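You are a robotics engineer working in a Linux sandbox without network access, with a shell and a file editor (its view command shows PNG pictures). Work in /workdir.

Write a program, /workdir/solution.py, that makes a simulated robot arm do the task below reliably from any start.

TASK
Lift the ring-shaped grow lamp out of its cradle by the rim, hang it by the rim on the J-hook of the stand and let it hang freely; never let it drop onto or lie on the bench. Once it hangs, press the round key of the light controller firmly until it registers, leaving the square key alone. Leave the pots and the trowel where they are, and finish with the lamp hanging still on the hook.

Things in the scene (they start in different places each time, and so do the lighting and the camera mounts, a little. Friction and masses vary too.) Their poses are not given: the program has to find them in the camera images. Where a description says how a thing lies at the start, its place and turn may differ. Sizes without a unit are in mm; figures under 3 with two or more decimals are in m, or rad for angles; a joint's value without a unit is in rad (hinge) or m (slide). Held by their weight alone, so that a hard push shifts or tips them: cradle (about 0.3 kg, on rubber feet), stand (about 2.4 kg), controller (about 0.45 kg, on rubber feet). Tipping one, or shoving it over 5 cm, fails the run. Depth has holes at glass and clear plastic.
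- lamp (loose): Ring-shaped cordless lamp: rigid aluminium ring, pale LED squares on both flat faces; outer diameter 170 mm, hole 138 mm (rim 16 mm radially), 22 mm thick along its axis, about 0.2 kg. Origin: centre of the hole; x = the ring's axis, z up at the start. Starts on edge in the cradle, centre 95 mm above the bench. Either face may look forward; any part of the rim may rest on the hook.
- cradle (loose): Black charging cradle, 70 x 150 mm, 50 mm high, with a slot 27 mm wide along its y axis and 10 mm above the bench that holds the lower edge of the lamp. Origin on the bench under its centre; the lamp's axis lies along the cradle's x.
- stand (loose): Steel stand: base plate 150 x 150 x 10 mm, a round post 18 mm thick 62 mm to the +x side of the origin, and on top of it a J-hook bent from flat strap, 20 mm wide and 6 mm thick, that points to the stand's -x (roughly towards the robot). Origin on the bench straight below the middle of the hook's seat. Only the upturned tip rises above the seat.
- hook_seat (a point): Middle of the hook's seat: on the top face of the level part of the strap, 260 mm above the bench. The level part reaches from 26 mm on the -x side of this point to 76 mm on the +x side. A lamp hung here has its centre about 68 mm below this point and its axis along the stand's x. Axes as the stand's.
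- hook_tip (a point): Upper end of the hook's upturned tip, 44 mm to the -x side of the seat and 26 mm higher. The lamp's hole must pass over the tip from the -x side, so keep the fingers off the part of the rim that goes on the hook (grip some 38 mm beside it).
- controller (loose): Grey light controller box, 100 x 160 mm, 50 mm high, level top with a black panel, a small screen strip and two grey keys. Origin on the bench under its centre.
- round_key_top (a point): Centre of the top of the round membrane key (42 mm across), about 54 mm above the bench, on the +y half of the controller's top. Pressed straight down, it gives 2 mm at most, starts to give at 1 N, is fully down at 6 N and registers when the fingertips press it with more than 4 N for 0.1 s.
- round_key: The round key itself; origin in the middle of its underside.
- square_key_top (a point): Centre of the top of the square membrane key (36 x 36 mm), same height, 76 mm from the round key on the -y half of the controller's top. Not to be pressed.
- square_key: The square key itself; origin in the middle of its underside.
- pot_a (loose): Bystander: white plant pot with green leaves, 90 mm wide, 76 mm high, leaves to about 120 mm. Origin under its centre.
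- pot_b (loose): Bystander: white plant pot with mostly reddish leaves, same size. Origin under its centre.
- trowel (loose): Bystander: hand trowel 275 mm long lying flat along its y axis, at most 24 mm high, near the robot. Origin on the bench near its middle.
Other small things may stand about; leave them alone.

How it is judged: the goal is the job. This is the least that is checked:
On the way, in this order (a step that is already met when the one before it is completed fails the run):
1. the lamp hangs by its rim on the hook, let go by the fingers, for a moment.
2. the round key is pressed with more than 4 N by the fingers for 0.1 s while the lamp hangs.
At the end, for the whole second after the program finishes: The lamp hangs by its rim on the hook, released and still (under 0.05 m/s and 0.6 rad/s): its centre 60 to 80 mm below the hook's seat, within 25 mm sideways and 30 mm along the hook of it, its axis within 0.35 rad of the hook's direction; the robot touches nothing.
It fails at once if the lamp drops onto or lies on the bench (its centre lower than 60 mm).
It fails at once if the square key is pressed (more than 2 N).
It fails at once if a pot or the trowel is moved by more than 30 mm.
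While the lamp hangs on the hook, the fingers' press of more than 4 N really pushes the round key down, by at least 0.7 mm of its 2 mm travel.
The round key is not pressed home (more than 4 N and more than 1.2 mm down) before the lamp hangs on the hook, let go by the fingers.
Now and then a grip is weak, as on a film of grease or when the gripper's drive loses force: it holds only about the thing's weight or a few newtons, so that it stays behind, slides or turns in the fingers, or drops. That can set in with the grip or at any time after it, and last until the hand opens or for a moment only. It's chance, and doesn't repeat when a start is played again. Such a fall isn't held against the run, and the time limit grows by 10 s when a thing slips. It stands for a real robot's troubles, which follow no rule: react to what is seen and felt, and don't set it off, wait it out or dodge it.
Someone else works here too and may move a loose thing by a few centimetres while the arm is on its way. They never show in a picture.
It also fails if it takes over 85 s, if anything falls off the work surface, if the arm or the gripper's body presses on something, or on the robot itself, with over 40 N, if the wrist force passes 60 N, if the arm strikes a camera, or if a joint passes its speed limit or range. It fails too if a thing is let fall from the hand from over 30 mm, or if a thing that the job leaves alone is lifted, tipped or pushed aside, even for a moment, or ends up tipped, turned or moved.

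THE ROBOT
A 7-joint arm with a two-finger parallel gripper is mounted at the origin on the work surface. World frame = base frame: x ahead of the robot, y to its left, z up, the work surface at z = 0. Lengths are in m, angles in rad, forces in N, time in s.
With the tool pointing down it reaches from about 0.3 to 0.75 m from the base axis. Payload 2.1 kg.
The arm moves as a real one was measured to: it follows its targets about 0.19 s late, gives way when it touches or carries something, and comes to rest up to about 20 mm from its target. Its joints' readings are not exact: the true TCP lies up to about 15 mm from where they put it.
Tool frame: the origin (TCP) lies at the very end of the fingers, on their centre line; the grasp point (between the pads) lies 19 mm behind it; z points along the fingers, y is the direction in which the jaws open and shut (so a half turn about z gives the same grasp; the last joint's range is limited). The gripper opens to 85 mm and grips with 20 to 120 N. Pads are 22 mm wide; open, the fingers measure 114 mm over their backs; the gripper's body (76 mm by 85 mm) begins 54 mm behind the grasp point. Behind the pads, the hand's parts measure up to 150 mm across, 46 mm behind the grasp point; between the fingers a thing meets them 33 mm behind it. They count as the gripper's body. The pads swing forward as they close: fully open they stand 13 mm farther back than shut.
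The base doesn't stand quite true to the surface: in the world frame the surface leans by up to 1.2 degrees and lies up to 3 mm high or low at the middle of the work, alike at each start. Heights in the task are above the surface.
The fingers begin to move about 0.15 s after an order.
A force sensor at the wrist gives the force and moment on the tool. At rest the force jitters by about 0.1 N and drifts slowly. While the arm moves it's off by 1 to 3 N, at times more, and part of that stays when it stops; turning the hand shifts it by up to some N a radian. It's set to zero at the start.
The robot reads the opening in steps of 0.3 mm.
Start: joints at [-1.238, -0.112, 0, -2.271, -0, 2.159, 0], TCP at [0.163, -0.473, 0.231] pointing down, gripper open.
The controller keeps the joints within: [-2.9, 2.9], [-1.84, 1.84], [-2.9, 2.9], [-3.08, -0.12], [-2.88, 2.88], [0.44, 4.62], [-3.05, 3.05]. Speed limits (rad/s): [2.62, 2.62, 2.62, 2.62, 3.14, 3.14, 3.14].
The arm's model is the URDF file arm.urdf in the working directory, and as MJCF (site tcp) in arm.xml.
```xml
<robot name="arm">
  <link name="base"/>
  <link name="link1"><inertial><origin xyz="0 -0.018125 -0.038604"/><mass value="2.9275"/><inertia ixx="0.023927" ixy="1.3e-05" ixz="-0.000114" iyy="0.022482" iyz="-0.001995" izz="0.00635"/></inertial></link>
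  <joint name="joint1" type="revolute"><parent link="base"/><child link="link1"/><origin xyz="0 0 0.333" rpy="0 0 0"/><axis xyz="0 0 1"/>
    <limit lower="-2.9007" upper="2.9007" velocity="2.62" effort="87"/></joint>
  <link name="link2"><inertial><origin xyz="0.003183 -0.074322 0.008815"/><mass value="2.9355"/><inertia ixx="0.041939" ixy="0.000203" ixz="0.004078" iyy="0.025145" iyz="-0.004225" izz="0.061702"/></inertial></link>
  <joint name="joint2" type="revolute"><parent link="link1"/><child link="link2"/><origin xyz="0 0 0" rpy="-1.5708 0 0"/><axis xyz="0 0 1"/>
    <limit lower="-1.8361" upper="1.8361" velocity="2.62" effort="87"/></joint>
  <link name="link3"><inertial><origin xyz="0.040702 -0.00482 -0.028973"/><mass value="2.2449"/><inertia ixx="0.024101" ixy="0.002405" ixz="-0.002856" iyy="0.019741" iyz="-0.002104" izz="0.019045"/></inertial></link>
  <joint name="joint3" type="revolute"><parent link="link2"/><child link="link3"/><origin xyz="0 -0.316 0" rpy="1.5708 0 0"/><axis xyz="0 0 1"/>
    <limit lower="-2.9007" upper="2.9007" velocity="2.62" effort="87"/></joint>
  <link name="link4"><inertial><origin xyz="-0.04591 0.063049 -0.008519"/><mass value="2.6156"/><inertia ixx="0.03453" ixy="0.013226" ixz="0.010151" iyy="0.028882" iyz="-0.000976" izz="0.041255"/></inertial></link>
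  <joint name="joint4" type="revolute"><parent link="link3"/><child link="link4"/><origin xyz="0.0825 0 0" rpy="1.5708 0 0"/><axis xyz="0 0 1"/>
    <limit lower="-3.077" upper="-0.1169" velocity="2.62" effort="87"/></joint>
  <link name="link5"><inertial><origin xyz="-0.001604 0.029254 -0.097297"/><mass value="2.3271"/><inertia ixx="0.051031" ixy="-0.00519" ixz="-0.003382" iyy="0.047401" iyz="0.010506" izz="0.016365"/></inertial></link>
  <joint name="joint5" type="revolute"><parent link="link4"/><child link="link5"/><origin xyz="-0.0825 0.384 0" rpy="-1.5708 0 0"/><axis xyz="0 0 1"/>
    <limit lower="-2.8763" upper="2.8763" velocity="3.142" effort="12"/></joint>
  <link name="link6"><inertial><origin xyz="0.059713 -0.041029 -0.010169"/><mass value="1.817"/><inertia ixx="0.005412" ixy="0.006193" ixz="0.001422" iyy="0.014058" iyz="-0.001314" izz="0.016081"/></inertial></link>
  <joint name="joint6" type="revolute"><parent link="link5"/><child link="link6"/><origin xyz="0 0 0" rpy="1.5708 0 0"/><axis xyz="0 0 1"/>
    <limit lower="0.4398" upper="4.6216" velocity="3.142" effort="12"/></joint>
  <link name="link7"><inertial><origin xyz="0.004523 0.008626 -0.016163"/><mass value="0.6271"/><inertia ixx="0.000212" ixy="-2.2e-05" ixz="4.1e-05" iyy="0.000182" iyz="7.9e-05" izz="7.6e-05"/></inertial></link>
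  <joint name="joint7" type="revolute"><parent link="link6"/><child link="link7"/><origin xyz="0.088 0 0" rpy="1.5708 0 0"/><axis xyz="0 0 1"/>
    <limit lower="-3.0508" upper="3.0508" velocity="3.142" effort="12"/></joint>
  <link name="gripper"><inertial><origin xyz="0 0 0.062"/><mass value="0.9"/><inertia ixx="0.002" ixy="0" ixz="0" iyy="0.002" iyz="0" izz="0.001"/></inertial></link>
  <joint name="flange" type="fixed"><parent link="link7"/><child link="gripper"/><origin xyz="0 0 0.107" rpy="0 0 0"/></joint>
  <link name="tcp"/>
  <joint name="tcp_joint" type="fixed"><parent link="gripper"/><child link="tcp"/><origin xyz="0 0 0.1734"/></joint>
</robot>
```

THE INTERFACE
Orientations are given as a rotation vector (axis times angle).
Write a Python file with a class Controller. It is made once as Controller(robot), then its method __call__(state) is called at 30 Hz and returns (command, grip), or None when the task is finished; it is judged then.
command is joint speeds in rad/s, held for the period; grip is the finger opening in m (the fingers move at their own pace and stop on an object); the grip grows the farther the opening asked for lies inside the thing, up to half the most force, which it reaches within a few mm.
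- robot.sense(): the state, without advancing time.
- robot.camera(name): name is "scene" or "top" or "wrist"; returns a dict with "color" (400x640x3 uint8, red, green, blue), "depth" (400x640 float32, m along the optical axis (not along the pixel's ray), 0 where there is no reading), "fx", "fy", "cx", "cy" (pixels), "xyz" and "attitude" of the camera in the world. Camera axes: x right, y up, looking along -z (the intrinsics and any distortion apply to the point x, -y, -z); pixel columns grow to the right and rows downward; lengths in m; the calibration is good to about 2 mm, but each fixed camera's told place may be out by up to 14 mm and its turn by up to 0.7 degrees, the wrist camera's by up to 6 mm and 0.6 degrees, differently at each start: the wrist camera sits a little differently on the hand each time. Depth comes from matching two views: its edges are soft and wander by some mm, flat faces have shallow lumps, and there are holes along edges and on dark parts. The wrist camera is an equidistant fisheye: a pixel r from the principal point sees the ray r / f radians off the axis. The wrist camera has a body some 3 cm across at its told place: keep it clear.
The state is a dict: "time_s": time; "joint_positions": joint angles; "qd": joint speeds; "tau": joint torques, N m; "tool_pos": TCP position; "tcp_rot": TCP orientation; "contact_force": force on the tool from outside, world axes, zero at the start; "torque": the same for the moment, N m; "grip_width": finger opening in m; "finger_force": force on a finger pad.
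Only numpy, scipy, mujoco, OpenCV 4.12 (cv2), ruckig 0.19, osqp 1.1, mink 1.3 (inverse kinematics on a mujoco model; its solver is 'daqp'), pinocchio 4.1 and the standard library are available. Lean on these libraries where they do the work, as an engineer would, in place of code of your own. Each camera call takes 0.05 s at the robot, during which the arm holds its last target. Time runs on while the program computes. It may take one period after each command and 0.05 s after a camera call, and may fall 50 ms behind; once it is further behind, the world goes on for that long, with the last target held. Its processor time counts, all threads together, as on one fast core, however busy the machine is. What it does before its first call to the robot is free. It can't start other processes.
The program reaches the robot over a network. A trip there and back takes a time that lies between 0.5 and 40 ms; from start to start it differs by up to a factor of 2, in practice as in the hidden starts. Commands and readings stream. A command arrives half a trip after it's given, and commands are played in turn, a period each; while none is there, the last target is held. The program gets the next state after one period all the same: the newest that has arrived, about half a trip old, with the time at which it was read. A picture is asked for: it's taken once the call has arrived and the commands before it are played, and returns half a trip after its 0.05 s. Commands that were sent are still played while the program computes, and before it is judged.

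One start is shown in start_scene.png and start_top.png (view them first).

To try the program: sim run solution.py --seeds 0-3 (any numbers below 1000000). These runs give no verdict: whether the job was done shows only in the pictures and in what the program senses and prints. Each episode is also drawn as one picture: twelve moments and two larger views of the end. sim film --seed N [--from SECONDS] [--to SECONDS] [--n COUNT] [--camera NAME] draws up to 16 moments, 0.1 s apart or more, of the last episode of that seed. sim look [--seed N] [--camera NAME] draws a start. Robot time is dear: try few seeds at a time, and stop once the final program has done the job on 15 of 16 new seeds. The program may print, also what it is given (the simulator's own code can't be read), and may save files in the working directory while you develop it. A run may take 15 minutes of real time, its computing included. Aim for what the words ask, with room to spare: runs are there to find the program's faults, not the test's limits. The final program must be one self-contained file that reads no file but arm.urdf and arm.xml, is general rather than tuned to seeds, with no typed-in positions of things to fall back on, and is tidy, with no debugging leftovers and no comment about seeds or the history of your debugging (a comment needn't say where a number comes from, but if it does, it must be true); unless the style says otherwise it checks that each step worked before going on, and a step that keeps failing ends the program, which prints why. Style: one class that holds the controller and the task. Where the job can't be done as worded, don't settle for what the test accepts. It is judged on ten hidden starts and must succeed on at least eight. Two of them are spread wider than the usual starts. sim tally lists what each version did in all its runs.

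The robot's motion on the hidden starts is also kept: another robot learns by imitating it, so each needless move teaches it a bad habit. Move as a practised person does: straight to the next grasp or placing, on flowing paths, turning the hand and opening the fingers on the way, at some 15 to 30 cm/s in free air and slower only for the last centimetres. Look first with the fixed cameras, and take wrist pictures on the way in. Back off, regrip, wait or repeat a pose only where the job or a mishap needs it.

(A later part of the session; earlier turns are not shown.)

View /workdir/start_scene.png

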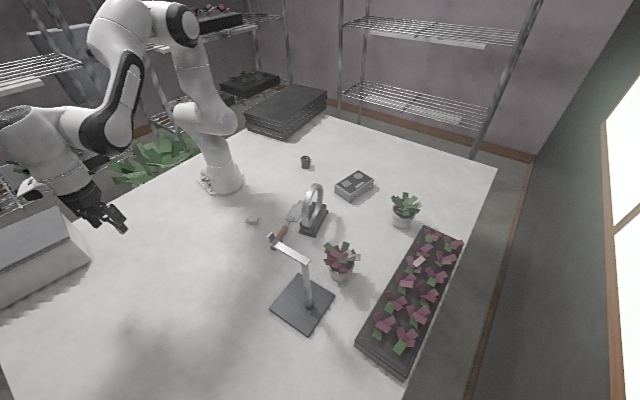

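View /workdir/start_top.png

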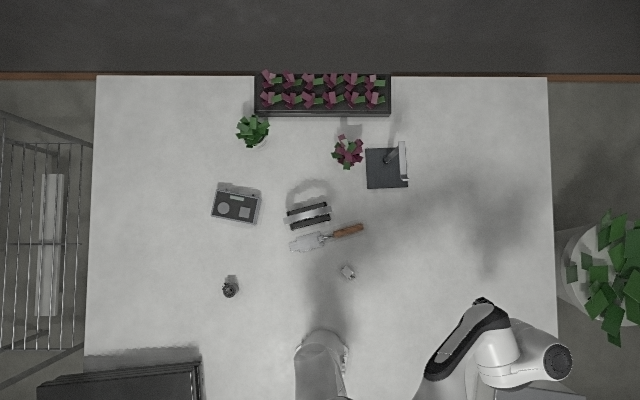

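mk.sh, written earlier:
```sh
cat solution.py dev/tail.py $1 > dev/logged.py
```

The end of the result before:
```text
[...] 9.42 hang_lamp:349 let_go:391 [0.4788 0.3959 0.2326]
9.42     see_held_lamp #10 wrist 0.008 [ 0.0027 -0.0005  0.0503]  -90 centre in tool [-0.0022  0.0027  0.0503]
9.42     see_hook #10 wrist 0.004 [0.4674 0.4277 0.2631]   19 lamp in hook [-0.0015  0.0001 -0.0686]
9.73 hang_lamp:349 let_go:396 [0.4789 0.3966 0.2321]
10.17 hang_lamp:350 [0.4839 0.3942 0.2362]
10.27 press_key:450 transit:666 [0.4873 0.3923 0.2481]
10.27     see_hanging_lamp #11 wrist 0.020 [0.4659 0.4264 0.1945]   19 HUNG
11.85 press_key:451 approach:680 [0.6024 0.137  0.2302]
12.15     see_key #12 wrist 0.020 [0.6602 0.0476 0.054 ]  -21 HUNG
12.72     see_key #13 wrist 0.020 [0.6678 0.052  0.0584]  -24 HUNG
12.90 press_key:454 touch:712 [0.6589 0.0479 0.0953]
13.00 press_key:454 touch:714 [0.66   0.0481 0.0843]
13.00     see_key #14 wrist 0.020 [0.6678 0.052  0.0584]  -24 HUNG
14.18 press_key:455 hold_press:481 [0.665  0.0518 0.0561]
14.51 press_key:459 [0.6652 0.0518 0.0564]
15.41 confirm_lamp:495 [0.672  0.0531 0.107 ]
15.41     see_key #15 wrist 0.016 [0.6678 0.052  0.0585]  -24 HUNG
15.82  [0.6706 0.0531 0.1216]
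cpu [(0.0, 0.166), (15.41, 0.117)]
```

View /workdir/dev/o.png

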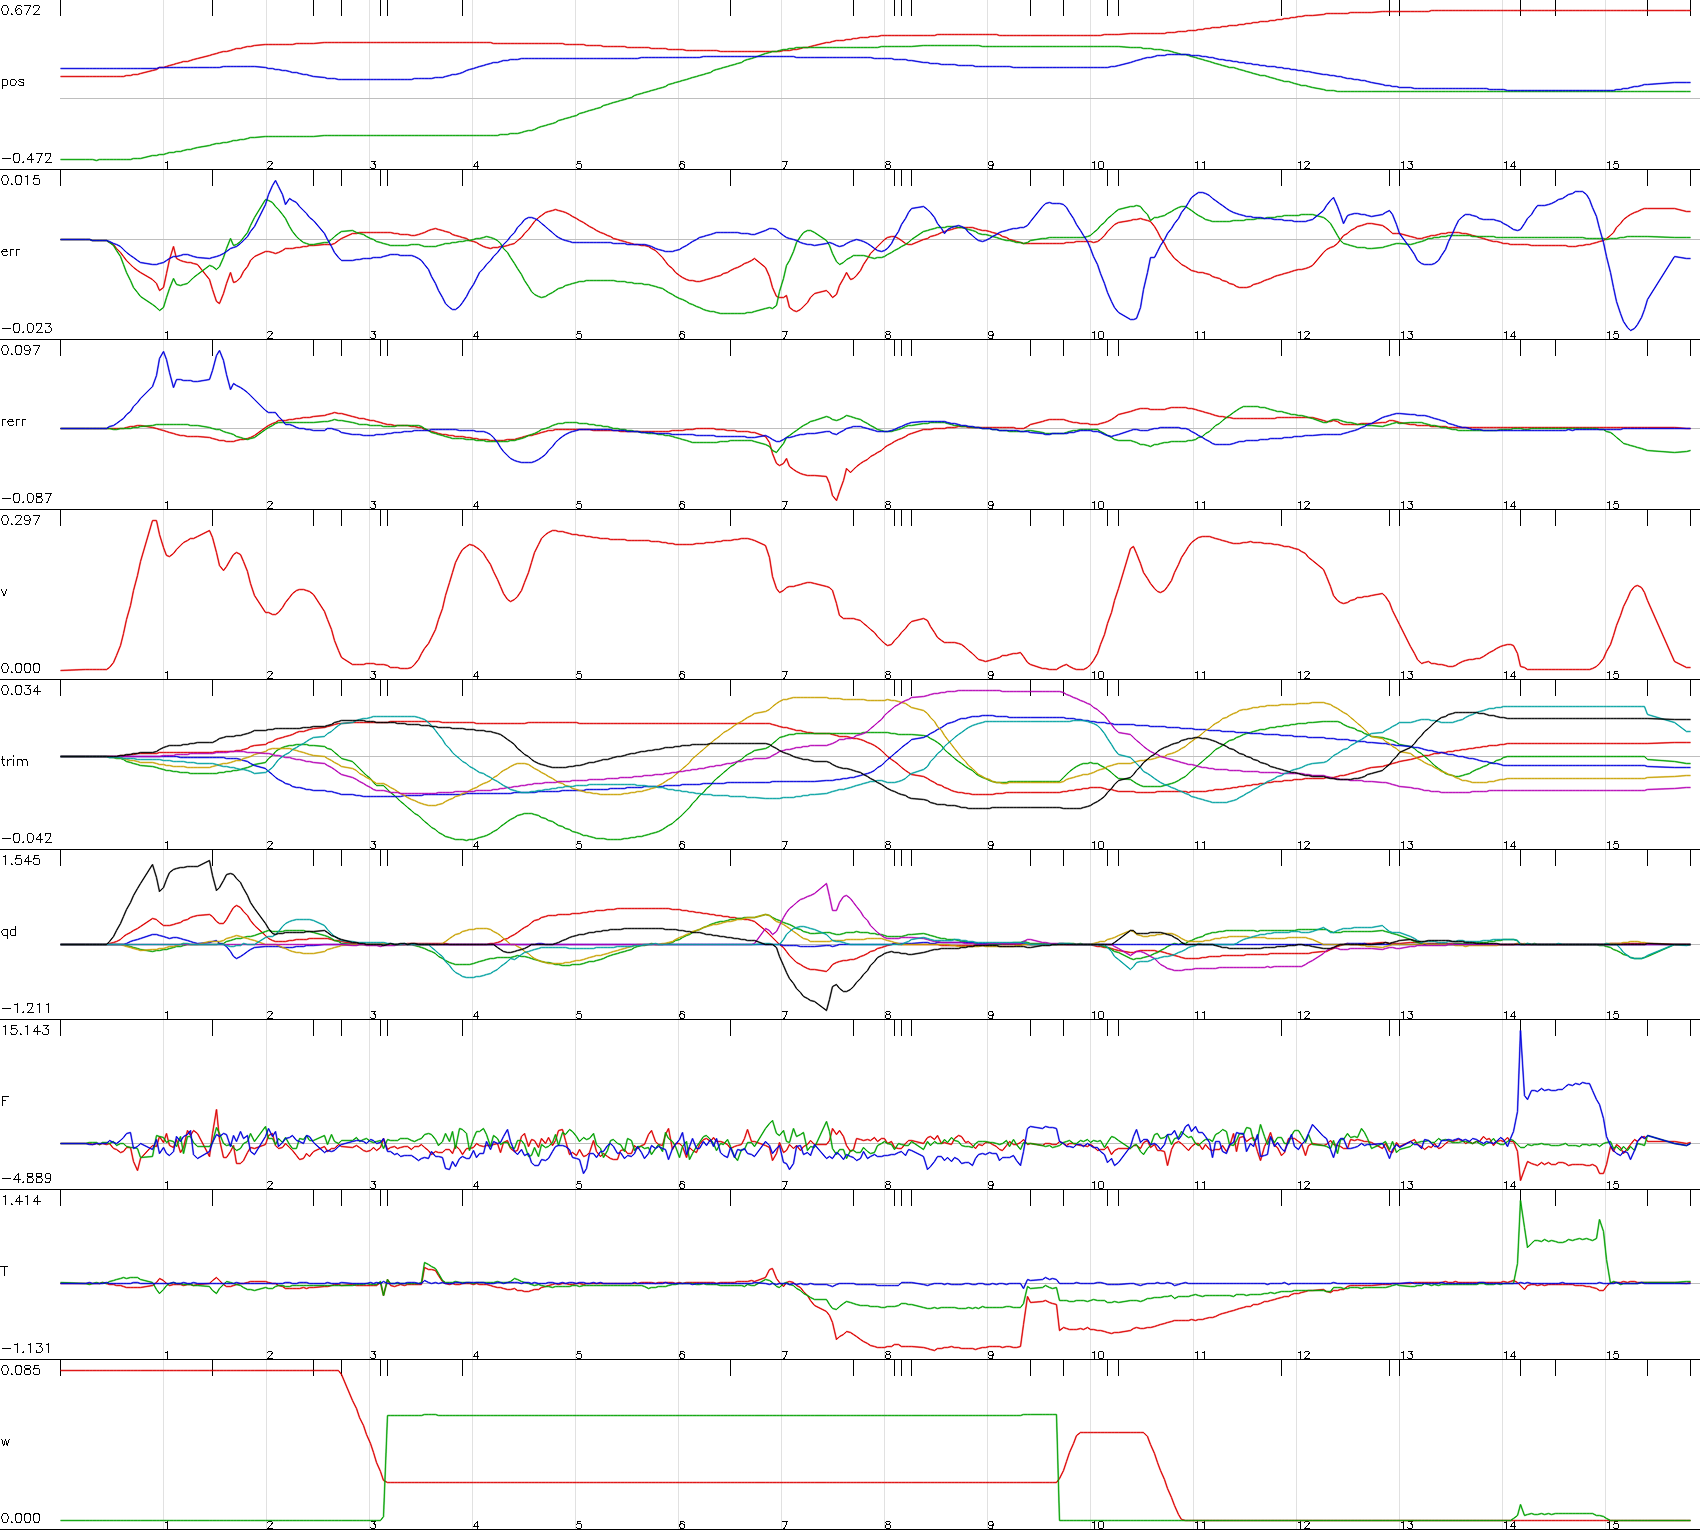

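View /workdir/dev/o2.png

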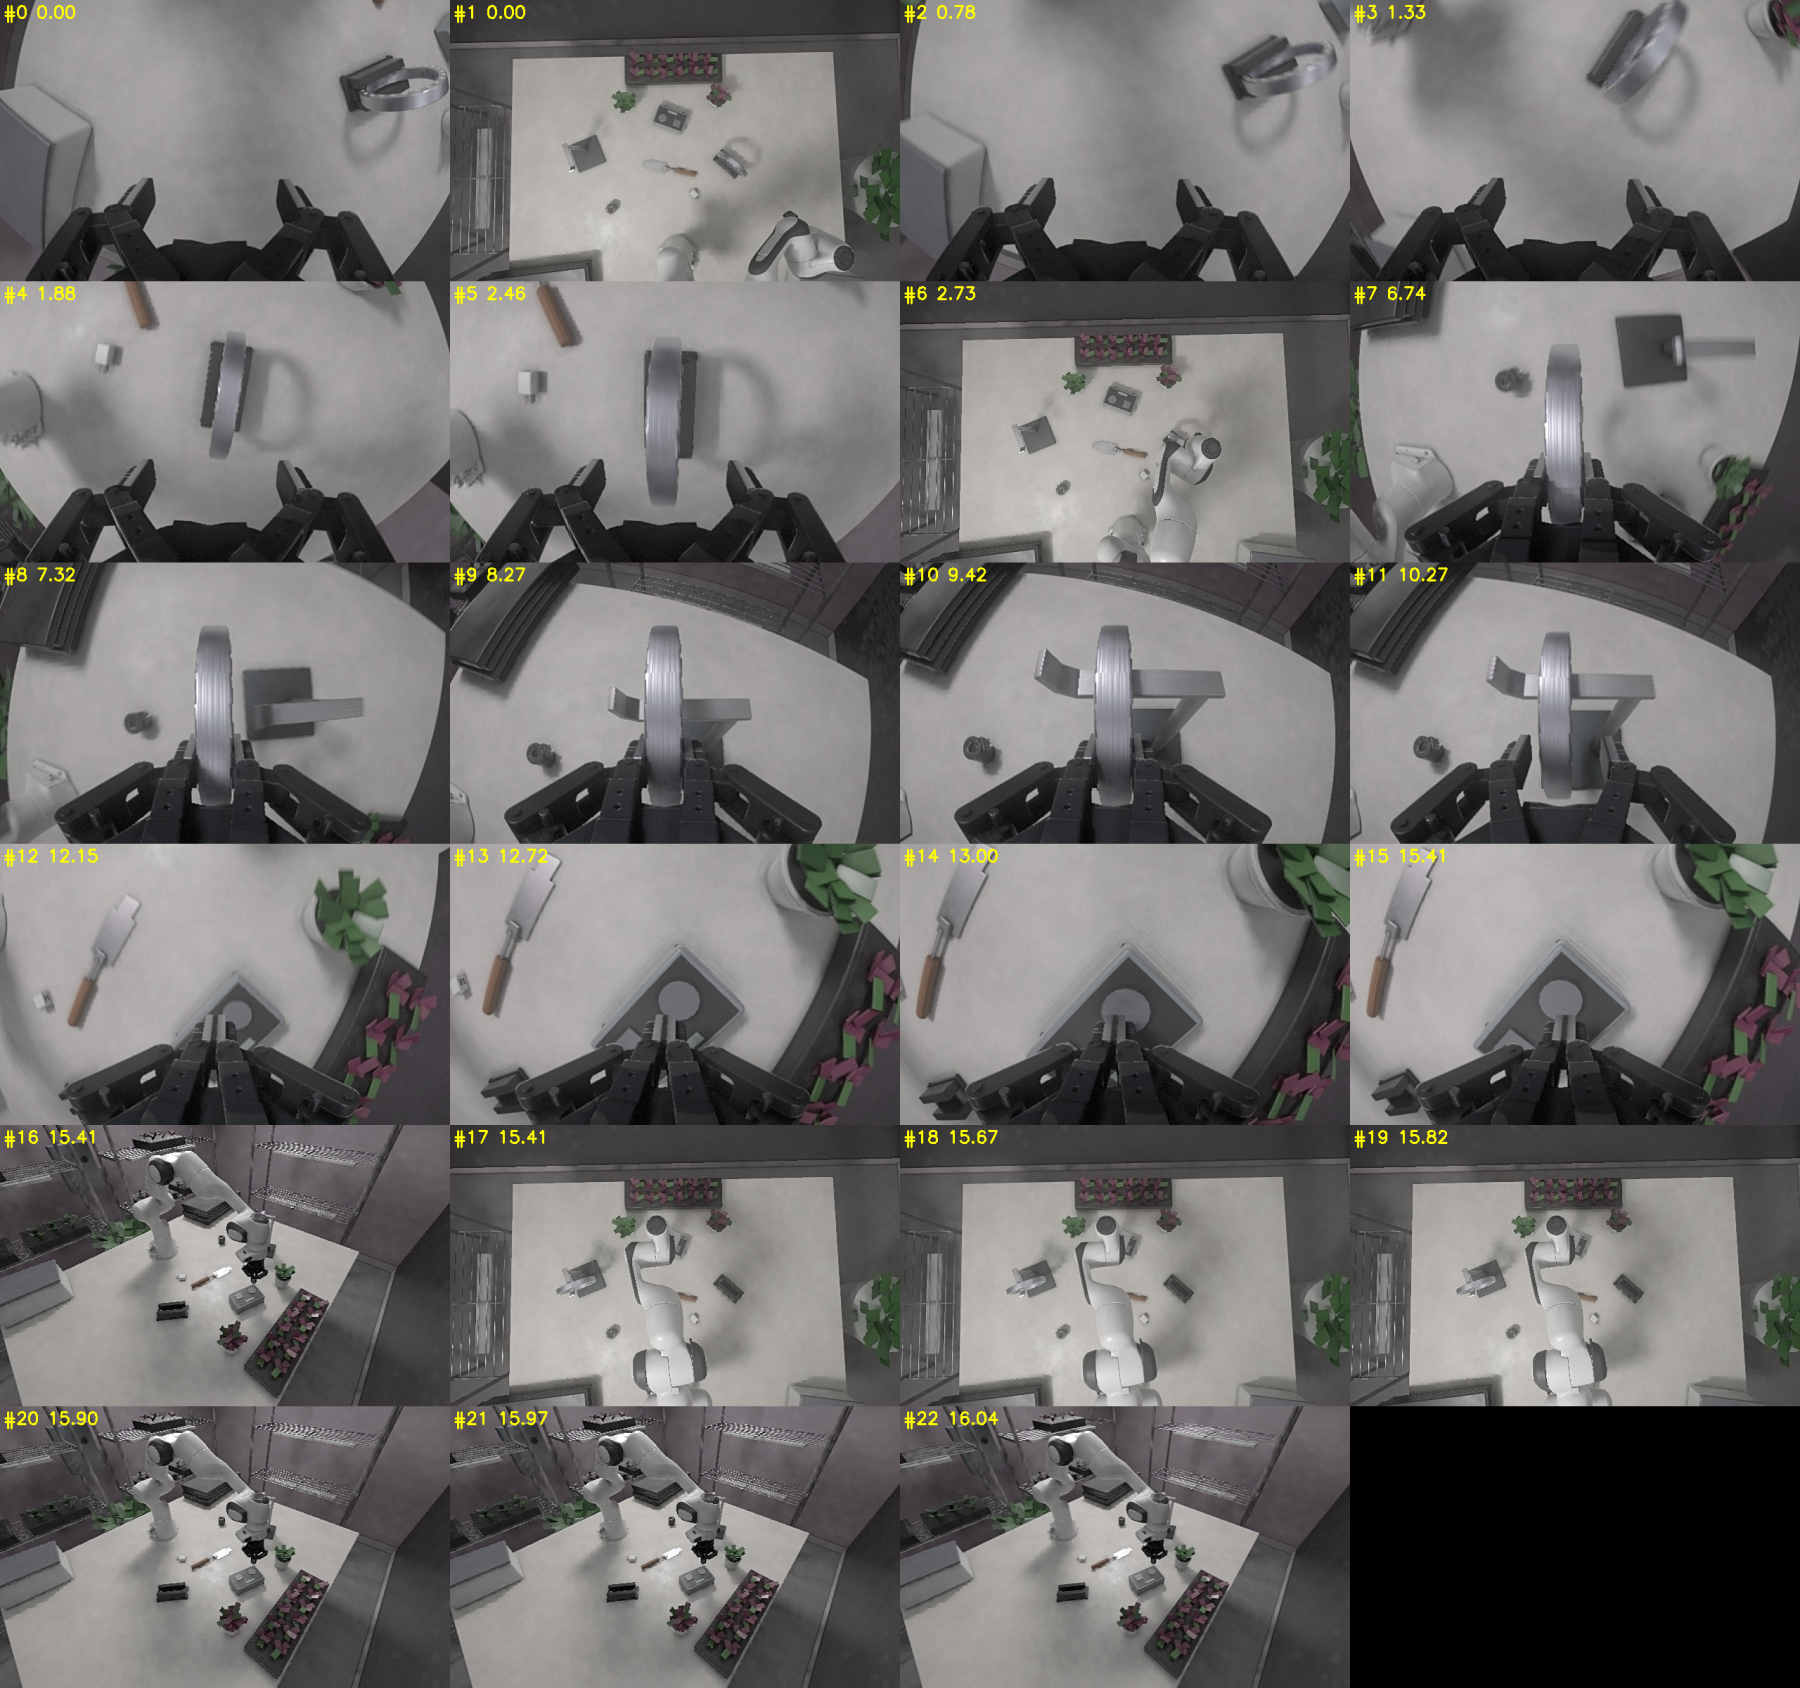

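```bash
cd /workdir && md5sum solution.py && cat -n solution.py | sed -n 1,560p
```

```bash
cd /workdir && cat -n solution.py | sed -n 560,1100p
```

```bash
cd /workdir && cat dev/d3.py dev/rep.py dev/mk.sh dev/ed.py; ls data; sim tally
```

```text
e6deba9e532544819566e15a74883cb4  solution.py
     1	"""Hang the ring lamp on the stand's hook, then press the controller's round key.
     2	
     3	The top camera gives a first place for each thing; wrist pictures taken on the way in refine it.
     4	The lamp is pinched at its top, where its weight does not twist it in the fingers, and is rolled
     5	about its axis while it goes over the hook, which brings the fingers beside the strap. A lamp that
     6	slips away is looked for and picked up again, from the bench if need be.
     7	
     8	Poses are 4x4 matrices in the world frame, lengths are in m. The task is a generator that yields
     9	once per control period.
    10	"""
    11	from collections import deque
    12	from types import SimpleNamespace
    13	
    14	import cv2
    15	import mink
    16	import mujoco
    17	import numpy as np
    18	import ruckig
    19	from scipy.optimize import least_squares
    20	from scipy.spatial import cKDTree
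    21	from scipy.spatial.transform import Rotation
    22	
    23	# The lamp's frame has x along its axis and z towards the part of the rim that is gripped.
    24	RIM_RADIUS, RIM_HALF_WIDTH, LAMP_HALF_THICKNESS = 0.077, 0.008, 0.011
    25	# The hook's frame is at the seat, with x towards the post.
    26	SEAT_HEIGHT, HANG_DEPTH = 0.260, 0.068
    27	HOOK_FRONT, HOOK_BACK, POST_X, POST_RADIUS = -0.043, 0.076, 0.062, 0.009
    28	# The key's frame is at the round key's top, which lies at KEY_X, KEY_Y on the controller.
    29	KEY_HEIGHT, KEY_RADIUS, KEY_X, KEY_Y = 0.054, 0.021, -0.012, 0.038
    30	
    31	FULL_OPENING, PART_OPENING, PAD_HALF_WIDTH = 0.085, 0.05, 0.011
    32	PAD_SEEN_TO = -0.019           # tool z at which the depth picture of an open pad ends
    33	# Spheres (x, y, z, radius) in the tool frame: fingers, knuckles, body, camera, wrist.
    34	HAND = np.array([[0, 0.028, -0.02, 0.018], [0, -0.028, -0.02, 0.018],
    35	                 [0, 0.038, -0.055, 0.022], [0, -0.038, -0.055, 0.022],
    36	                 [0, 0.048, -0.095, 0.024], [0, -0.048, -0.095, 0.024], [0, 0, -0.115, 0.045],
    37	                 [-0.071, 0, -0.143, 0.028], [0, 0, -0.19, 0.055], [0, 0, -0.27, 0.06]])
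    38	THREAD_FROM, THREAD_RISE = 0.115, 0.076    # the lamp comes from this far before and above its place
    39	HANG_ROLL = 0.7                # of a lamp gripped on edge; puts the pads 50 mm beside the seat
    40	LYING_PITCH, LYING_ROLL = 0.7, 1.9     # of the hand on a lying lamp, and of that lamp at the hook
    41	
    42	DT = 1 / 30
    43	LAG = 0.2                      # by which the arm trails its reference, s
    44	TRIM_GAIN = 3.0                # of the integrator that removes sag and friction errors, 1/s
    45	FAST, NEAR, CREEP = 0.26, 0.14, 0.035      # speeds: in free air, closing in, touching down
    46	ACCELERATION, JERK = 0.6, 4.0
    47	LOOK_PERIOD = 0.45             # least time between wrist pictures on the way in, s
    48	MARGIN = 0.06                  # kept between the hand or lamp and the things that they pass
    49	BUMP_FORCE, SEAT_FORCE, KEY_FORCE, FIRM_GRIP = 8.0, 3.5, 7.0, 15.0
    50	ATTEMPTS = 4
    51	DOWN = np.diag([1.0, -1.0, -1.0])
    52	
    53	
    54	def unit(v):
    55	    return v / np.linalg.norm(v)
    56	
    57	
    58	def shift(x=0.0, y=0.0, z=0.0):
    59	    pose = np.eye(4)
    60	    pose[:3, 3] = x, y, z
    61	    return pose
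    62	
    63	
    64	def turn(x=0.0, y=0.0, z=0.0):
    65	    pose = np.eye(4)
    66	    pose[:3, :3] = Rotation.from_rotvec([x, y, z]).as_matrix()
    67	    return pose
    68	
    69	
    70	def frame(origin, x, z):
    71	    """The pose at origin with the given z axis and its x axis as near to x as can be."""
    72	    z = unit(z)
    73	    y = unit(np.cross(z, x))
    74	    pose = shift(*origin)
    75	    pose[:3, :3] = np.column_stack([np.cross(y, z), y, z])
    76	    return pose
    77	
    78	
    79	def ring_frame(centre, axis, towards):
    80	    """The pose at centre with the given x axis and its z axis as near to towards as can be."""
    81	    return frame(centre, axis, towards - axis * (towards @ axis))
    82	
    83	
    84	def apply(pose, points):
    85	    return points @ pose[:3, :3].T + pose[:3, 3]
    86	
    87	
    88	def local(pose, points):
    89	    return (points - pose[:3, 3]) @ pose[:3, :3]
    90	
    91	
    92	def apart(a, b):
    93	    return np.linalg.norm(a[:3, 3] - b[:3, 3])
    94	
    95	
    96	def to_coords(pose):
    97	    """Position, tilt from straight down (two numbers) and yaw, within half a turn of the arm's."""
    98	    rot = pose[:3, :3] @ DOWN
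    99	    tilt = np.cross([0, 0, 1], rot[:, 2])
   100	    tilt /= np.sinc(np.arccos(np.clip(rot[2, 2], -1, 1)) / np.pi)
   101	    x = Rotation.from_rotvec(-tilt).apply(rot[:, 0])
   102	    azimuth = np.arctan2(pose[1, 3], pose[0, 3])
   103	    yaw = azimuth + (np.arctan2(x[1], x[0]) - azimuth + np.pi) % (2 * np.pi) - np.pi
   104	    return np.r_[pose[:3, 3], tilt[:2], yaw]
   105	
   106	
   107	def to_rotation(coords):
   108	    tilt = Rotation.from_rotvec(coords[..., 3:] * [1, 1, 0])
   109	    return (tilt * Rotation.from_rotvec(coords[..., 3:] * [0, 0, 1])).as_matrix() @ DOWN
   110	
   111	
   112	def to_pose(coords):
   113	    pose = shift(*coords[:3])
   114	    pose[:3, :3] = to_rotation(coords)
   115	    return pose
   116	
   117	
   118	def ring_points(count):
   119	    angle = np.linspace(0, 2 * np.pi, count, endpoint=False)
   120	    return RIM_RADIUS * np.column_stack([0 * angle, np.sin(angle), np.cos(angle)])
   121	
   122	
   123	def ring_distance(points, centre, axis):
   124	    """Signed distance of points from the lamp's surface."""
   125	    offset = points - centre
   126	    along = offset @ axis
   127	    radius = np.sqrt(np.maximum((offset ** 2).sum(-1) - along ** 2, 0))
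   128	    a, b = abs(radius - RIM_RADIUS) - RIM_HALF_WIDTH, abs(along) - LAMP_HALF_THICKNESS
   129	    return np.hypot(np.maximum(a, 0), np.maximum(b, 0)) + np.minimum(np.maximum(a, b), 0)
   130	
   131	
   132	def ring_misfit(points, centre, axis, eye):
   133	    """How far points lie off the lamp's faces that the eye can see, outside it, and off centre."""
   134	    along = (points - centre) @ axis
   135	    radial = points - centre - np.outer(along, axis)
   136	    facing = np.sign(((eye - points) * radial).sum(1))
   137	    off = facing * (np.linalg.norm(radial, axis=1) - RIM_RADIUS) - RIM_HALF_WIDTH
   138	    side = (eye - centre) @ axis
   139	    if abs(side) > 2 * LAMP_HALF_THICKNESS:
   140	        off = np.maximum(off, np.sign(side) * along - LAMP_HALF_THICKNESS)
   141	    return np.r_[off, np.maximum(ring_distance(points, centre, axis), 0), 0.08 * along]
   142	
   143	
   144	def thin(points, count):
   145	    return points[::max(1, len(points) // count)]
   146	
   147	
   148	def voxels(points, size):
   149	    """One of the points from each occupied cube of this size."""
   150	    cubes = np.round(points / size).astype(np.int64) @ [1, 1 << 16, 1 << 32]
   151	    return points[np.unique(cubes, return_index=True)[1]]
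   152	
   153	
   154	def fit_ring(view, guess, reach, lowest):
   155	    """Fit the lamp to the points within reach of the guess: its pose and the share of it seen."""
   156	    points = view.points[view.valid & (view.height > lowest)]
   157	    points = points[np.linalg.norm(points - guess[:3, 3], axis=1) < 0.11 + reach]
   158	    pose = guess
   159	    for gate in (reach, reach / 2, 2 * view.noise):
   160	        near = thin(points[ring_distance(points, pose[:3, 3], pose[:3, 0]) < gate], 200)
   161	        if len(near) < 30:
   162	            return guess, 0.0
   163	
   164	        def placed(p, pose=pose):
   165	            return pose[:3, 3] + p[:3], unit(pose[:3, 0] + pose[:3, 1:3] @ p[3:] / RIM_RADIUS)
   166	
   167	        def residual(p, near=near):
   168	            return np.r_[ring_misfit(near, *placed(p), view.camera[:3, 3]), 0.1 * p]
   169	
   170	        fit = least_squares(residual, np.zeros(5), loss='soft_l1', f_scale=view.noise,
   171	                            x_scale=0.01, ftol=3e-3, max_nfev=8)
   172	        pose = ring_frame(*placed(fit.x), guess[:3, 2])
   173	    distance = abs(ring_distance(points, pose[:3, 3], pose[:3, 0]))
   174	    rim = local(pose, points[distance < 2 * view.noise])
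   175	    if len(rim) < 0.6 * (distance < 0.01).sum():
   176	        return guess, 0.0
   177	    sectors = np.histogram(np.arctan2(rim[:, 1], rim[:, 2]), 24, (-np.pi, np.pi))[0]
   178	    return pose, np.mean(sectors > 3)
   179	
   180	
   181	def ring_guesses(points, count):
   182	    """The circles of the lamp's size, through three of the points, that pass most of the others."""
   183	    if len(points) < 30:
   184	        return []
   185	    rng = np.random.default_rng(0)
   186	    a, b, c = points[rng.integers(len(points), size=(3, 20000))]
   187	    b, c = b - a, c - a
   188	    normal = np.cross(b, c)
   189	    area = (normal ** 2).sum(1, keepdims=True) + 1e-12
   190	    offset = np.cross((b * b).sum(1)[:, None] * c - (c * c).sum(1)[:, None] * b, normal) / area / 2
   191	    right = (abs(np.linalg.norm(offset, axis=1) - RIM_RADIUS) < 0.008) & (area[:, 0] > 0.003 ** 2)
   192	    rings = list(zip((a + offset)[right], (normal / np.sqrt(area))[right]))[:300]
   193	    rings.sort(key=lambda ring: -(ring_distance(points, *ring) < 0.002).sum())
   194	    return [ring_frame(centre, axis, rng.normal(size=3)) for centre, axis in rings[:count]]
   195	
   196	
   197	def blobs(view, mask, least):
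   198	    """The points of each connected patch of the mask, the largest first."""
   199	    _, labels, stats, _ = cv2.connectedComponentsWithStats((mask & view.valid).astype(np.uint8))
   200	    areas = stats[1:, cv2.CC_STAT_AREA]
   201	    return [view.points[labels == i + 1] for i in np.argsort(-areas)[:6] if areas[i] >= least]
   202	
   203	
   204	def outline(points):
   205	    """Centre, long direction, length and width of the rectangle round points seen from above."""
   206	    centre, size, angle = cv2.minAreaRect(points[:, :2].astype(np.float32))
   207	    angle = np.radians(angle + 90 * (size[1] > size[0]))
   208	    return np.array(centre), np.array([np.cos(angle), np.sin(angle), 0]), max(size), min(size)
   209	
   210	
   211	def match_pattern(image, seen, pattern):
   212	    """Normalised correlation of a 0/1 pattern with the seen pixels of the image, at each shift."""
   213	    def total(values, weights=np.ones_like(pattern)):
   214	        return cv2.matchTemplate(values, weights, cv2.TM_CCORR)
   215	
   216	    image = image * seen
   217	    count, bright, grey = total(seen) + 1, total(seen, pattern), total(image)
   218	    spread = (total(image ** 2) - grey ** 2 / count) * (bright - bright ** 2 / count)
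   219	    score = (total(image, pattern) - grey * bright / count) / np.sqrt(np.maximum(spread, 1))
   220	    return score * (count > 0.5 * pattern.size) * (bright > 0.4 * pattern.sum())
   221	
   222	
   223	class Controller:
   224	    def __init__(self, robot):
   225	        cv2.setNumThreads(1)
   226	        self.robot = robot
   227	        self.state = self.now = self.tool = None
   228	
   229	        model = mujoco.MjModel.from_xml_path('arm.xml')
   230	        self.arm, self.trial_arm = mink.Configuration(model), mink.Configuration(model)
   231	        self.tcp_task = mink.FrameTask('tcp', 'site', 1.0, 0.2, lm_damping=0.01)
   232	        self.elbow_task = mink.PostureTask(model, cost=[0, 0, 0.02, 0, 0, 0, 0])
   233	        self.elbow_task.set_target(np.zeros(7))
   234	        self.joint_range = model.jnt_range.copy()
   235	        self.limits = [mink.ConfigurationLimit(model, min_distance_from_limits=0.13),
   236	                       mink.VelocityLimit(model, {f'joint{i}': 1.7 for i in range(1, 8)})]
   237	        self.planner, self.motion = ruckig.Ruckig(6), ruckig.InputParameter(6)
   238	        self.trajectory = ruckig.Trajectory(6)
   239	        self.motion.max_acceleration = [ACCELERATION] * 3 + [2.0, 2.0, 3.0]
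   240	        self.motion.max_jerk = [JERK] * 3 + [14.0, 14.0, 20.0]
   241	        self.hurry = 0                 # periods left in which the reference makes up for a picture
   242	        self.target = None             # the joint target that the commands add up to
   243	        self.trim, self.trimming = np.zeros(7), True
   244	        self.history, self.forces = deque(maxlen=20), deque(maxlen=8)
   245	        self.grip = FULL_OPENING
   246	        self.squeezed = -np.inf        # when a pad last felt something
   247	
   248	        self.rays = {}
   249	        self.mount = None              # pose of the tool in the wrist camera's told frame
   250	        self.mount_error, self.top_error = np.zeros(3), np.zeros(3)
   251	        self.lamp_at_start = None      # where the survey put the lamp's centre
   252	        self.looked = -np.inf
   253	        self.up = None                 # the bench's normal
   254	        self.hook = self.lamp = self.key = None
   255	        self.key_seen = -np.inf        # when the wrist camera last saw the key
   256	        self.scenery = None            # (x, y, height) of what stood on the bench, but the lamp
   257	        self.clutter = None            # points on the things about that the hand has to miss
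   258	        self.hold = None               # pose of the tool in the lamp's frame
   259	        self.rolls, self.roll = (), 0  # the rolls that this hold can hang at, and the chosen one
   260	        self.lying = self.carrying = self.hung = False
   261	        self.see = {'lamp': self.see_lamp, 'hook': self.see_hook, 'key': self.see_key}
   262	        self.steps = self.task()
   263	
   264	    def __call__(self, state):
   265	        self.state, self.now = state, state['time_s']
   266	        self.tool = shift(*state['tool_pos']) @ turn(*state['tcp_rot'])
   267	        self.forces.append(np.array(state['contact_force']))
   268	        if state['finger_force'] > 0.2:
   269	            self.squeezed = self.now
   270	        try:
   271	            next(self.steps)
   272	        except StopIteration:
   273	            print('Done: the round key was pressed and the lamp hangs still on the hook.')
   274	            return None
   275	        except RuntimeError as reason:
   276	            print(f'Stopped: {reason}.')
   277	            return None
   278	        return self.joint_speeds(), self.grip
   279	
   280	    # ------------------------------------------------------------------ the task
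   281	
   282	    def task(self):
   283	        self.arm.update(np.array(self.state['joint_positions']))
   284	        self.target = self.arm.q.copy()
   285	        self.motion.current_position = to_coords(self.tool)
   286	        self.aim(self.tool, FAST)
   287	        self.survey()
   288	        for _ in range(ATTEMPTS):
   289	            if (yield from self.pick_lamp()):
   290	                yield from self.hang_lamp()
   291	            if not self.hung:
   292	                yield from self.find_lamp_again()
   293	            if self.hung:
   294	                break
   295	        else:
   296	            raise RuntimeError('the lamp could not be hung on the hook')
   297	        for _ in range(ATTEMPTS):
   298	            if (yield from self.press_key()):
   299	                break
   300	        else:
   301	            raise RuntimeError('the round key could not be pressed')
   302	        yield from self.confirm_lamp()
   303	
   304	    def pick_lamp(self):
   305	        """Grip the lamp and lift it clear; whether it is then in the fingers."""
   306	        self.choose_hold()
   307	        self.grip = PART_OPENING if self.lying else FULL_OPENING
   308	
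   309	        def grasp():
   310	            return self.lamp @ self.hold
   311	
   312	        def above():
   313	            return shift(*0.1 * self.up) @ grasp()
   314	
   315	        yield from self.transit(above, 'lamp')
   316	        if not (yield from self.approach(grasp, above, 'lamp', early=0.1)):
   317	            print('The way to the lamp was blocked.')
   318	            return False
   319	        self.grip = 0.0
   320	        yield from self.wait(0.25)
   321	        self.review()
   322	        if not (yield from self.close_on_rim()):
   323	            print('The fingers did not close firmly on the rim.')
   324	            return False
   325	        self.carrying = True
   326	        lifted = shift(*0.15 * self.up) @ grasp()
   327	        yield from self.go(lambda: lifted, 0.2, until=self.lamp_lost, flow=True)
   328	        return self.still_held()
   329	
   330	    def close_on_rim(self):
   331	        """Close the fingers, once more if the grip feels weak; whether they hold the rim."""
   332	        for last_try in (False, True):
   333	            self.grip = 0.0
   334	            yield from self.wait(2.0, lambda: self.state['grip_width'] < 0.028)
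   335	            self.trimming = False
   336	            yield from self.wait(0.5, lambda: self.state['finger_force'] > FIRM_GRIP)
   337	            self.trimming = True
   338	            on_rim = 0.01 < self.state['grip_width'] < 0.028
   339	            if not on_rim or self.state['finger_force'] > FIRM_GRIP or last_try:
   340	                return on_rim
   341	            print('The grip is weak; gripping again.')
   342	            self.grip = PART_OPENING
   343	            yield from self.wait(1.0, lambda: self.state['grip_width'] > 0.045)
   344	
   345	    def hang_lamp(self):
   346	        """Carry the lamp to the hook, seat it and let go; sets self.hung if it stays there."""
   347	        self.choose_roll()
   348	        if (yield from self.thread_lamp()) and (yield from self.seat_lamp()):
   349	            yield from self.let_go(flow=True)
   350	            yield from self.glance(self.see_hanging_lamp)
   351	
   352	    def thread_lamp(self):
   353	        """Bring the lamp's hole over the hook's tip; whether the lamp is still in the fingers."""
   354	        yield from self.transit(self.before_hook, 'hook')
   355	        for _ in range(ATTEMPTS):
   356	            if (yield from self.approach(self.over_seat, self.before_hook, 'hook')):
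   357	                return True
   358	            if not self.still_held():
   359	                return False
   360	            print('The lamp met something on its way over the hook.')
   361	            yield from self.go(self.before_hook, NEAR, until=self.lamp_lost)
   362	            yield from self.glance(self.see_hook)
   363	            yield from self.go(self.before_hook, NEAR, until=self.lamp_lost)
   364	        raise RuntimeError('the lamp did not go over the hook')
   365	
   366	    def seat_lamp(self):
   367	        """Lower the lamp until the strap carries it; whether it is still in the fingers."""
   368	        for _ in range(ATTEMPTS):
   369	            yield from self.go(lambda: self.at_hook(0, 0.025, self.roll), NEAR,
   370	                               until=self.felt(BUMP_FORCE), early=0.3)
   371	            yield from self.touch(lambda: self.at_hook(0, 0, self.roll), 'hook', 0.011, SEAT_FORCE)
   372	            if not self.still_held():
   373	                return False
   374	            view = self.picture('wrist')
   375	            self.see_held_lamp(view)
   376	            self.see_hook(view)
   377	            if self.on_seat(self.lamp, 0.016, 0.007):
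   378	                return True
   379	            print('The lamp is not on the seat; placing it again.')
   380	            self.trimming = True
   381	            raised = shift(*0.055 * self.up) @ self.tool
   382	            yield from self.go(lambda: raised, NEAR, flow=True)
   383	            self.choose_roll()
   384	            yield from self.go(self.over_seat, NEAR, until=self.lamp_lost, early=0.2)
   385	        raise RuntimeError('the lamp could not be seated on the hook')
   386	
   387	    def let_go(self, flow):
   388	        """Open the fingers and draw them up and back, off the rim."""
   389	        self.grip, self.carrying = max(self.grip, PART_OPENING), False
   390	        self.aim(self.tool, NEAR)
   391	        yield from self.wait(1.5, lambda: self.state['grip_width'] > 0.028)
   392	        if self.state['grip_width'] <= 0.028:
   393	            raise RuntimeError('the fingers do not open')
   394	        self.trimming = True
   395	        clear = shift(*0.055 * self.up) @ self.tool @ shift(z=-0.055)
   396	        yield from self.go(lambda: clear, 0.2, flow=flow)
   397	
   398	    def find_lamp_again(self):
   399	        """After a mishap, get the hand clear and find where the lamp has come to rest."""
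   400	        self.carrying, self.trimming = False, True
   401	        self.brake()
   402	        self.grip = PART_OPENING if self.lying else FULL_OPENING
   403	        if apart(self.tool, self.hook) < 0.13:
   404	            yield from self.let_go(flow=False)
   405	        elif self.motion.target_position[2] < 0.25:
   406	            risen = to_pose(np.array(self.motion.target_position))
   407	            risen[2, 3] = 0.25
   408	            yield from self.go(lambda: risen, 0.2, early=0.2)
   409	        before = None
   410	        for look in range(24):
   411	            yield from self.wait(0.3)
   412	            found = None
   413	            for name in ('wrist', 'top', 'scene'):
   414	                view = self.picture(name)
   415	                found = self.search_lamp(view)
   416	                if found is not None:
   417	                    break
   418	            if found is not None and before is not None and apart(found, before) < 0.005:
   419	                break
   420	            if found is None and look % 4 == 3:
   421	                yield from self.move_aside()
   422	            before = found
   423	        else:
   424	            raise RuntimeError('the lamp is nowhere to be seen at rest')
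   425	        self.lamp = found
   426	        self.lying = abs(found[:3, 0] @ view.up) > 0.6
   427	        self.hung = self.on_seat(found, 0.03, 0.02, along=0.03 if view.wrist else 0.045)
   428	        if not self.hung and found[2, 3] > 0.16 and apart(found, self.hook) < 0.12:
   429	            raise RuntimeError('the lamp is caught on the stand, off the seat')
   430	        if not self.lying:
   431	            self.lamp = ring_frame(found[:3, 3], found[:3, 0], view.up)
   432	        self.note_clutter(view)
   433	
   434	    def move_aside(self):
   435	        """Rise and draw in, for a wider wrist view and to uncover the bench."""
   436	        side = unit(self.tool[:3, 3] * [1, 1, 0])
   437	        yaw = self.motion.current_position[5]
   438	        lookout = frame(0.36 * side + [0, 0, 0.42], [np.cos(yaw), np.sin(yaw), 0], -self.up)
   439	        yield from self.transit(lambda: lookout)
   440	        yield from self.go(lambda: lookout, FAST)
   441	
   442	    def press_key(self):
   443	        """Press the round key with the shut fingers and rise again; whether it went home."""
   444	        direction = self.choose_press_direction()
   445	
   446	        def over(height):
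   447	            return shift(*height * self.up) @ frame(self.key[:3, 3], direction, -self.up)
   448	
   449	        self.grip = 0.0
   450	        yield from self.transit(lambda: over(0.12), 'key')
   451	        clear = yield from self.approach(lambda: over(0.025), lambda: over(0.12), 'key')
   452	        pressed = False
   453	        if clear and self.now - self.key_seen < 1.5:
   454	            rest = yield from self.touch(lambda: over(0), 'key', 0.035, KEY_FORCE)
   455	            pressed = rest is not None and (yield from self.hold_press(rest))
   456	        tip = self.tool[:3, 3]
   457	        self.trimming = False
   458	        risen = shift(*0.07 * self.up) @ self.tool
   459	        yield from self.go(lambda: risen, 0.2)
   460	        self.trimming = True
   461	        self.see_key(self.picture('wrist'))
   462	        x, y, z = local(self.key, tip)
   463	        if pressed and np.hypot(x, y) < 0.75 * KEY_RADIUS and abs(z) < 0.012:
   464	            return True
   465	        print('The round key was not pressed home.')
   466	        if self.now > self.key_seen:
   467	            self.see_key(self.picture('scene'))
   468	        return False
   469	
   470	    def hold_press(self, rest):
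   471	        """Keep the key down for a quarter of a second, leaning on if the force falls short."""
   472	        firm = 0
   473	        for _ in range(45):
   474	            force = (self.forces[-1] - rest) @ self.up
   475	            firm = firm + 1 if force > KEY_FORCE else 0
   476	            if firm * DT > 0.25:
   477	                return True
   478	            if force < KEY_FORCE + 1:
   479	                self.motion.target_position = np.array(self.motion.target_position) \
   480	                    - np.r_[0.0004 * self.up, 0, 0, 0]
   481	            yield
   482	        return False
   483	
   484	    def confirm_lamp(self):
   485	        """Watch the lamp through a fixed camera until it is seen to hang still."""
   486	        for name in ('scene', 'top'):
   487	            lamp, centres = self.hook @ shift(z=-HANG_DEPTH), deque(maxlen=3)
   488	            for _ in range(60):
   489	                lamp, share = fit_ring(self.picture(name), lamp, 0.035, lowest=0.13)
   490	                if share < 0.2 or not self.on_seat(lamp, 0.05, 0.03, along=0.055):
   491	                    break
   492	                centres.append(lamp[:3, 3])
   493	                if len(centres) == 3 and np.ptp(centres, axis=0).max() < 0.004:
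   494	                    return
   495	                yield from self.wait(0.12)
   496	        raise RuntimeError('the lamp was not seen to hang still at the end')
   497	
   498	    # ------------------------------------------------------------------ checks
   499	
   500	    def lamp_lost(self):
   501	        return self.carrying and (self.state['grip_width'] < 0.01 or self.now - self.squeezed > 0.2)
   502	
   503	    def still_held(self):
   504	        if self.lamp_lost():
   505	            print('The lamp slipped out of the fingers.')
   506	            self.carrying = False
   507	        return self.carrying
   508	
   509	    def on_seat(self, lamp, sideways, high, along=0.028):
   510	        """Whether the lamp is where it would hang, within these tolerances."""
   511	        x, y, z = local(self.hook, lamp[:3, 3])
   512	        return (abs(x) < along and abs(y) < sideways and abs(z + HANG_DEPTH) < high
   513	                and abs(lamp[:3, 0] @ self.hook[:3, 0]) > np.cos(0.33))
   514	
   515	    def worth_a_look(self, thing):
   516	        """Whether a wrist picture is due and the thing is near and not behind the hand."""
   517	        pose = getattr(self, thing)
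   518	        if self.now - self.looked < LOOK_PERIOD or apart(self.tool, pose) < 0.075:
   519	            return False
   520	        x, y, z = apply(self.mount, local(self.tool, pose[:3, 3]))
   521	        lowest = -0.3 if thing == 'lamp' else -0.22
   522	        return apart(self.tool, pose) < 0.16 or (
   523	            np.hypot(x, y) < 0.3 and abs(x) < -1.1 * z and lowest * -z < y < 0.65 * -z)
   524	
   525	    def push(self, rest):
   526	        return (self.forces[-1] + self.forces[-2]) / 2 - rest
   527	
   528	    def felt(self, force):
   529	        """A test for a push of this size that is not there now, or for losing the lamp."""
   530	        rest = np.mean(self.forces, axis=0)
   531	        return lambda: np.linalg.norm(self.push(rest)) > force or self.lamp_lost()
   532	
   533	    # ------------------------------------------------------------------ choices
   534	
   535	    def at_hook(self, x, rise, roll):
   536	        """The tool's pose that holds the lamp this far along and above where it will hang."""
   537	        return self.hook @ shift(x, 0, rise - HANG_DEPTH) @ turn(x=roll) @ self.hold
   538	
   539	    def before_hook(self):
   540	        return self.at_hook(-THREAD_FROM, THREAD_RISE, self.roll if self.lying else 0.0)
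   541	
   542	    def over_seat(self):
   543	        return self.at_hook(0, THREAD_RISE - 0.008, self.roll)
   544	
   545	    def choose_hold(self):
   546	        """Choose how to grip the lamp so that picking and hanging suit the arm and leave room."""
   547	        if self.lamp[:3, 0] @ (-self.up if self.lying else self.hook[:3, 0]) < 0:
   548	            self.lamp = self.lamp @ turn(z=np.pi)
   549	        if self.lying:
   550	            # One finger goes into the hole. The hand leans along the rim, camera uppermost, so
   551	            # that it still points downwards when it has stood the lamp up.
   552	            cos, sin = np.cos(LYING_PITCH), np.sin(LYING_PITCH)
   553	            options = [(self.lamp @ turn(x=angle),
   554	                        frame([0, -0.005 * side, RIM_RADIUS], [sin, side * cos, 0],
   555	                              [cos, -side * sin, 0]), (side * LYING_ROLL,))
   556	                       for angle in np.arange(12) * np.pi / 6 for side in (1, -1)]
   557	        else:
   558	            options = [(self.lamp, frame([0, 0, RIM_RADIUS - 0.022], [0, side, 0], [0, 0, -1]),
   559	                        (HANG_ROLL, -HANG_ROLL)) for side in (1, -1)]
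   560	        things, costs = self.obstacles(), []
```

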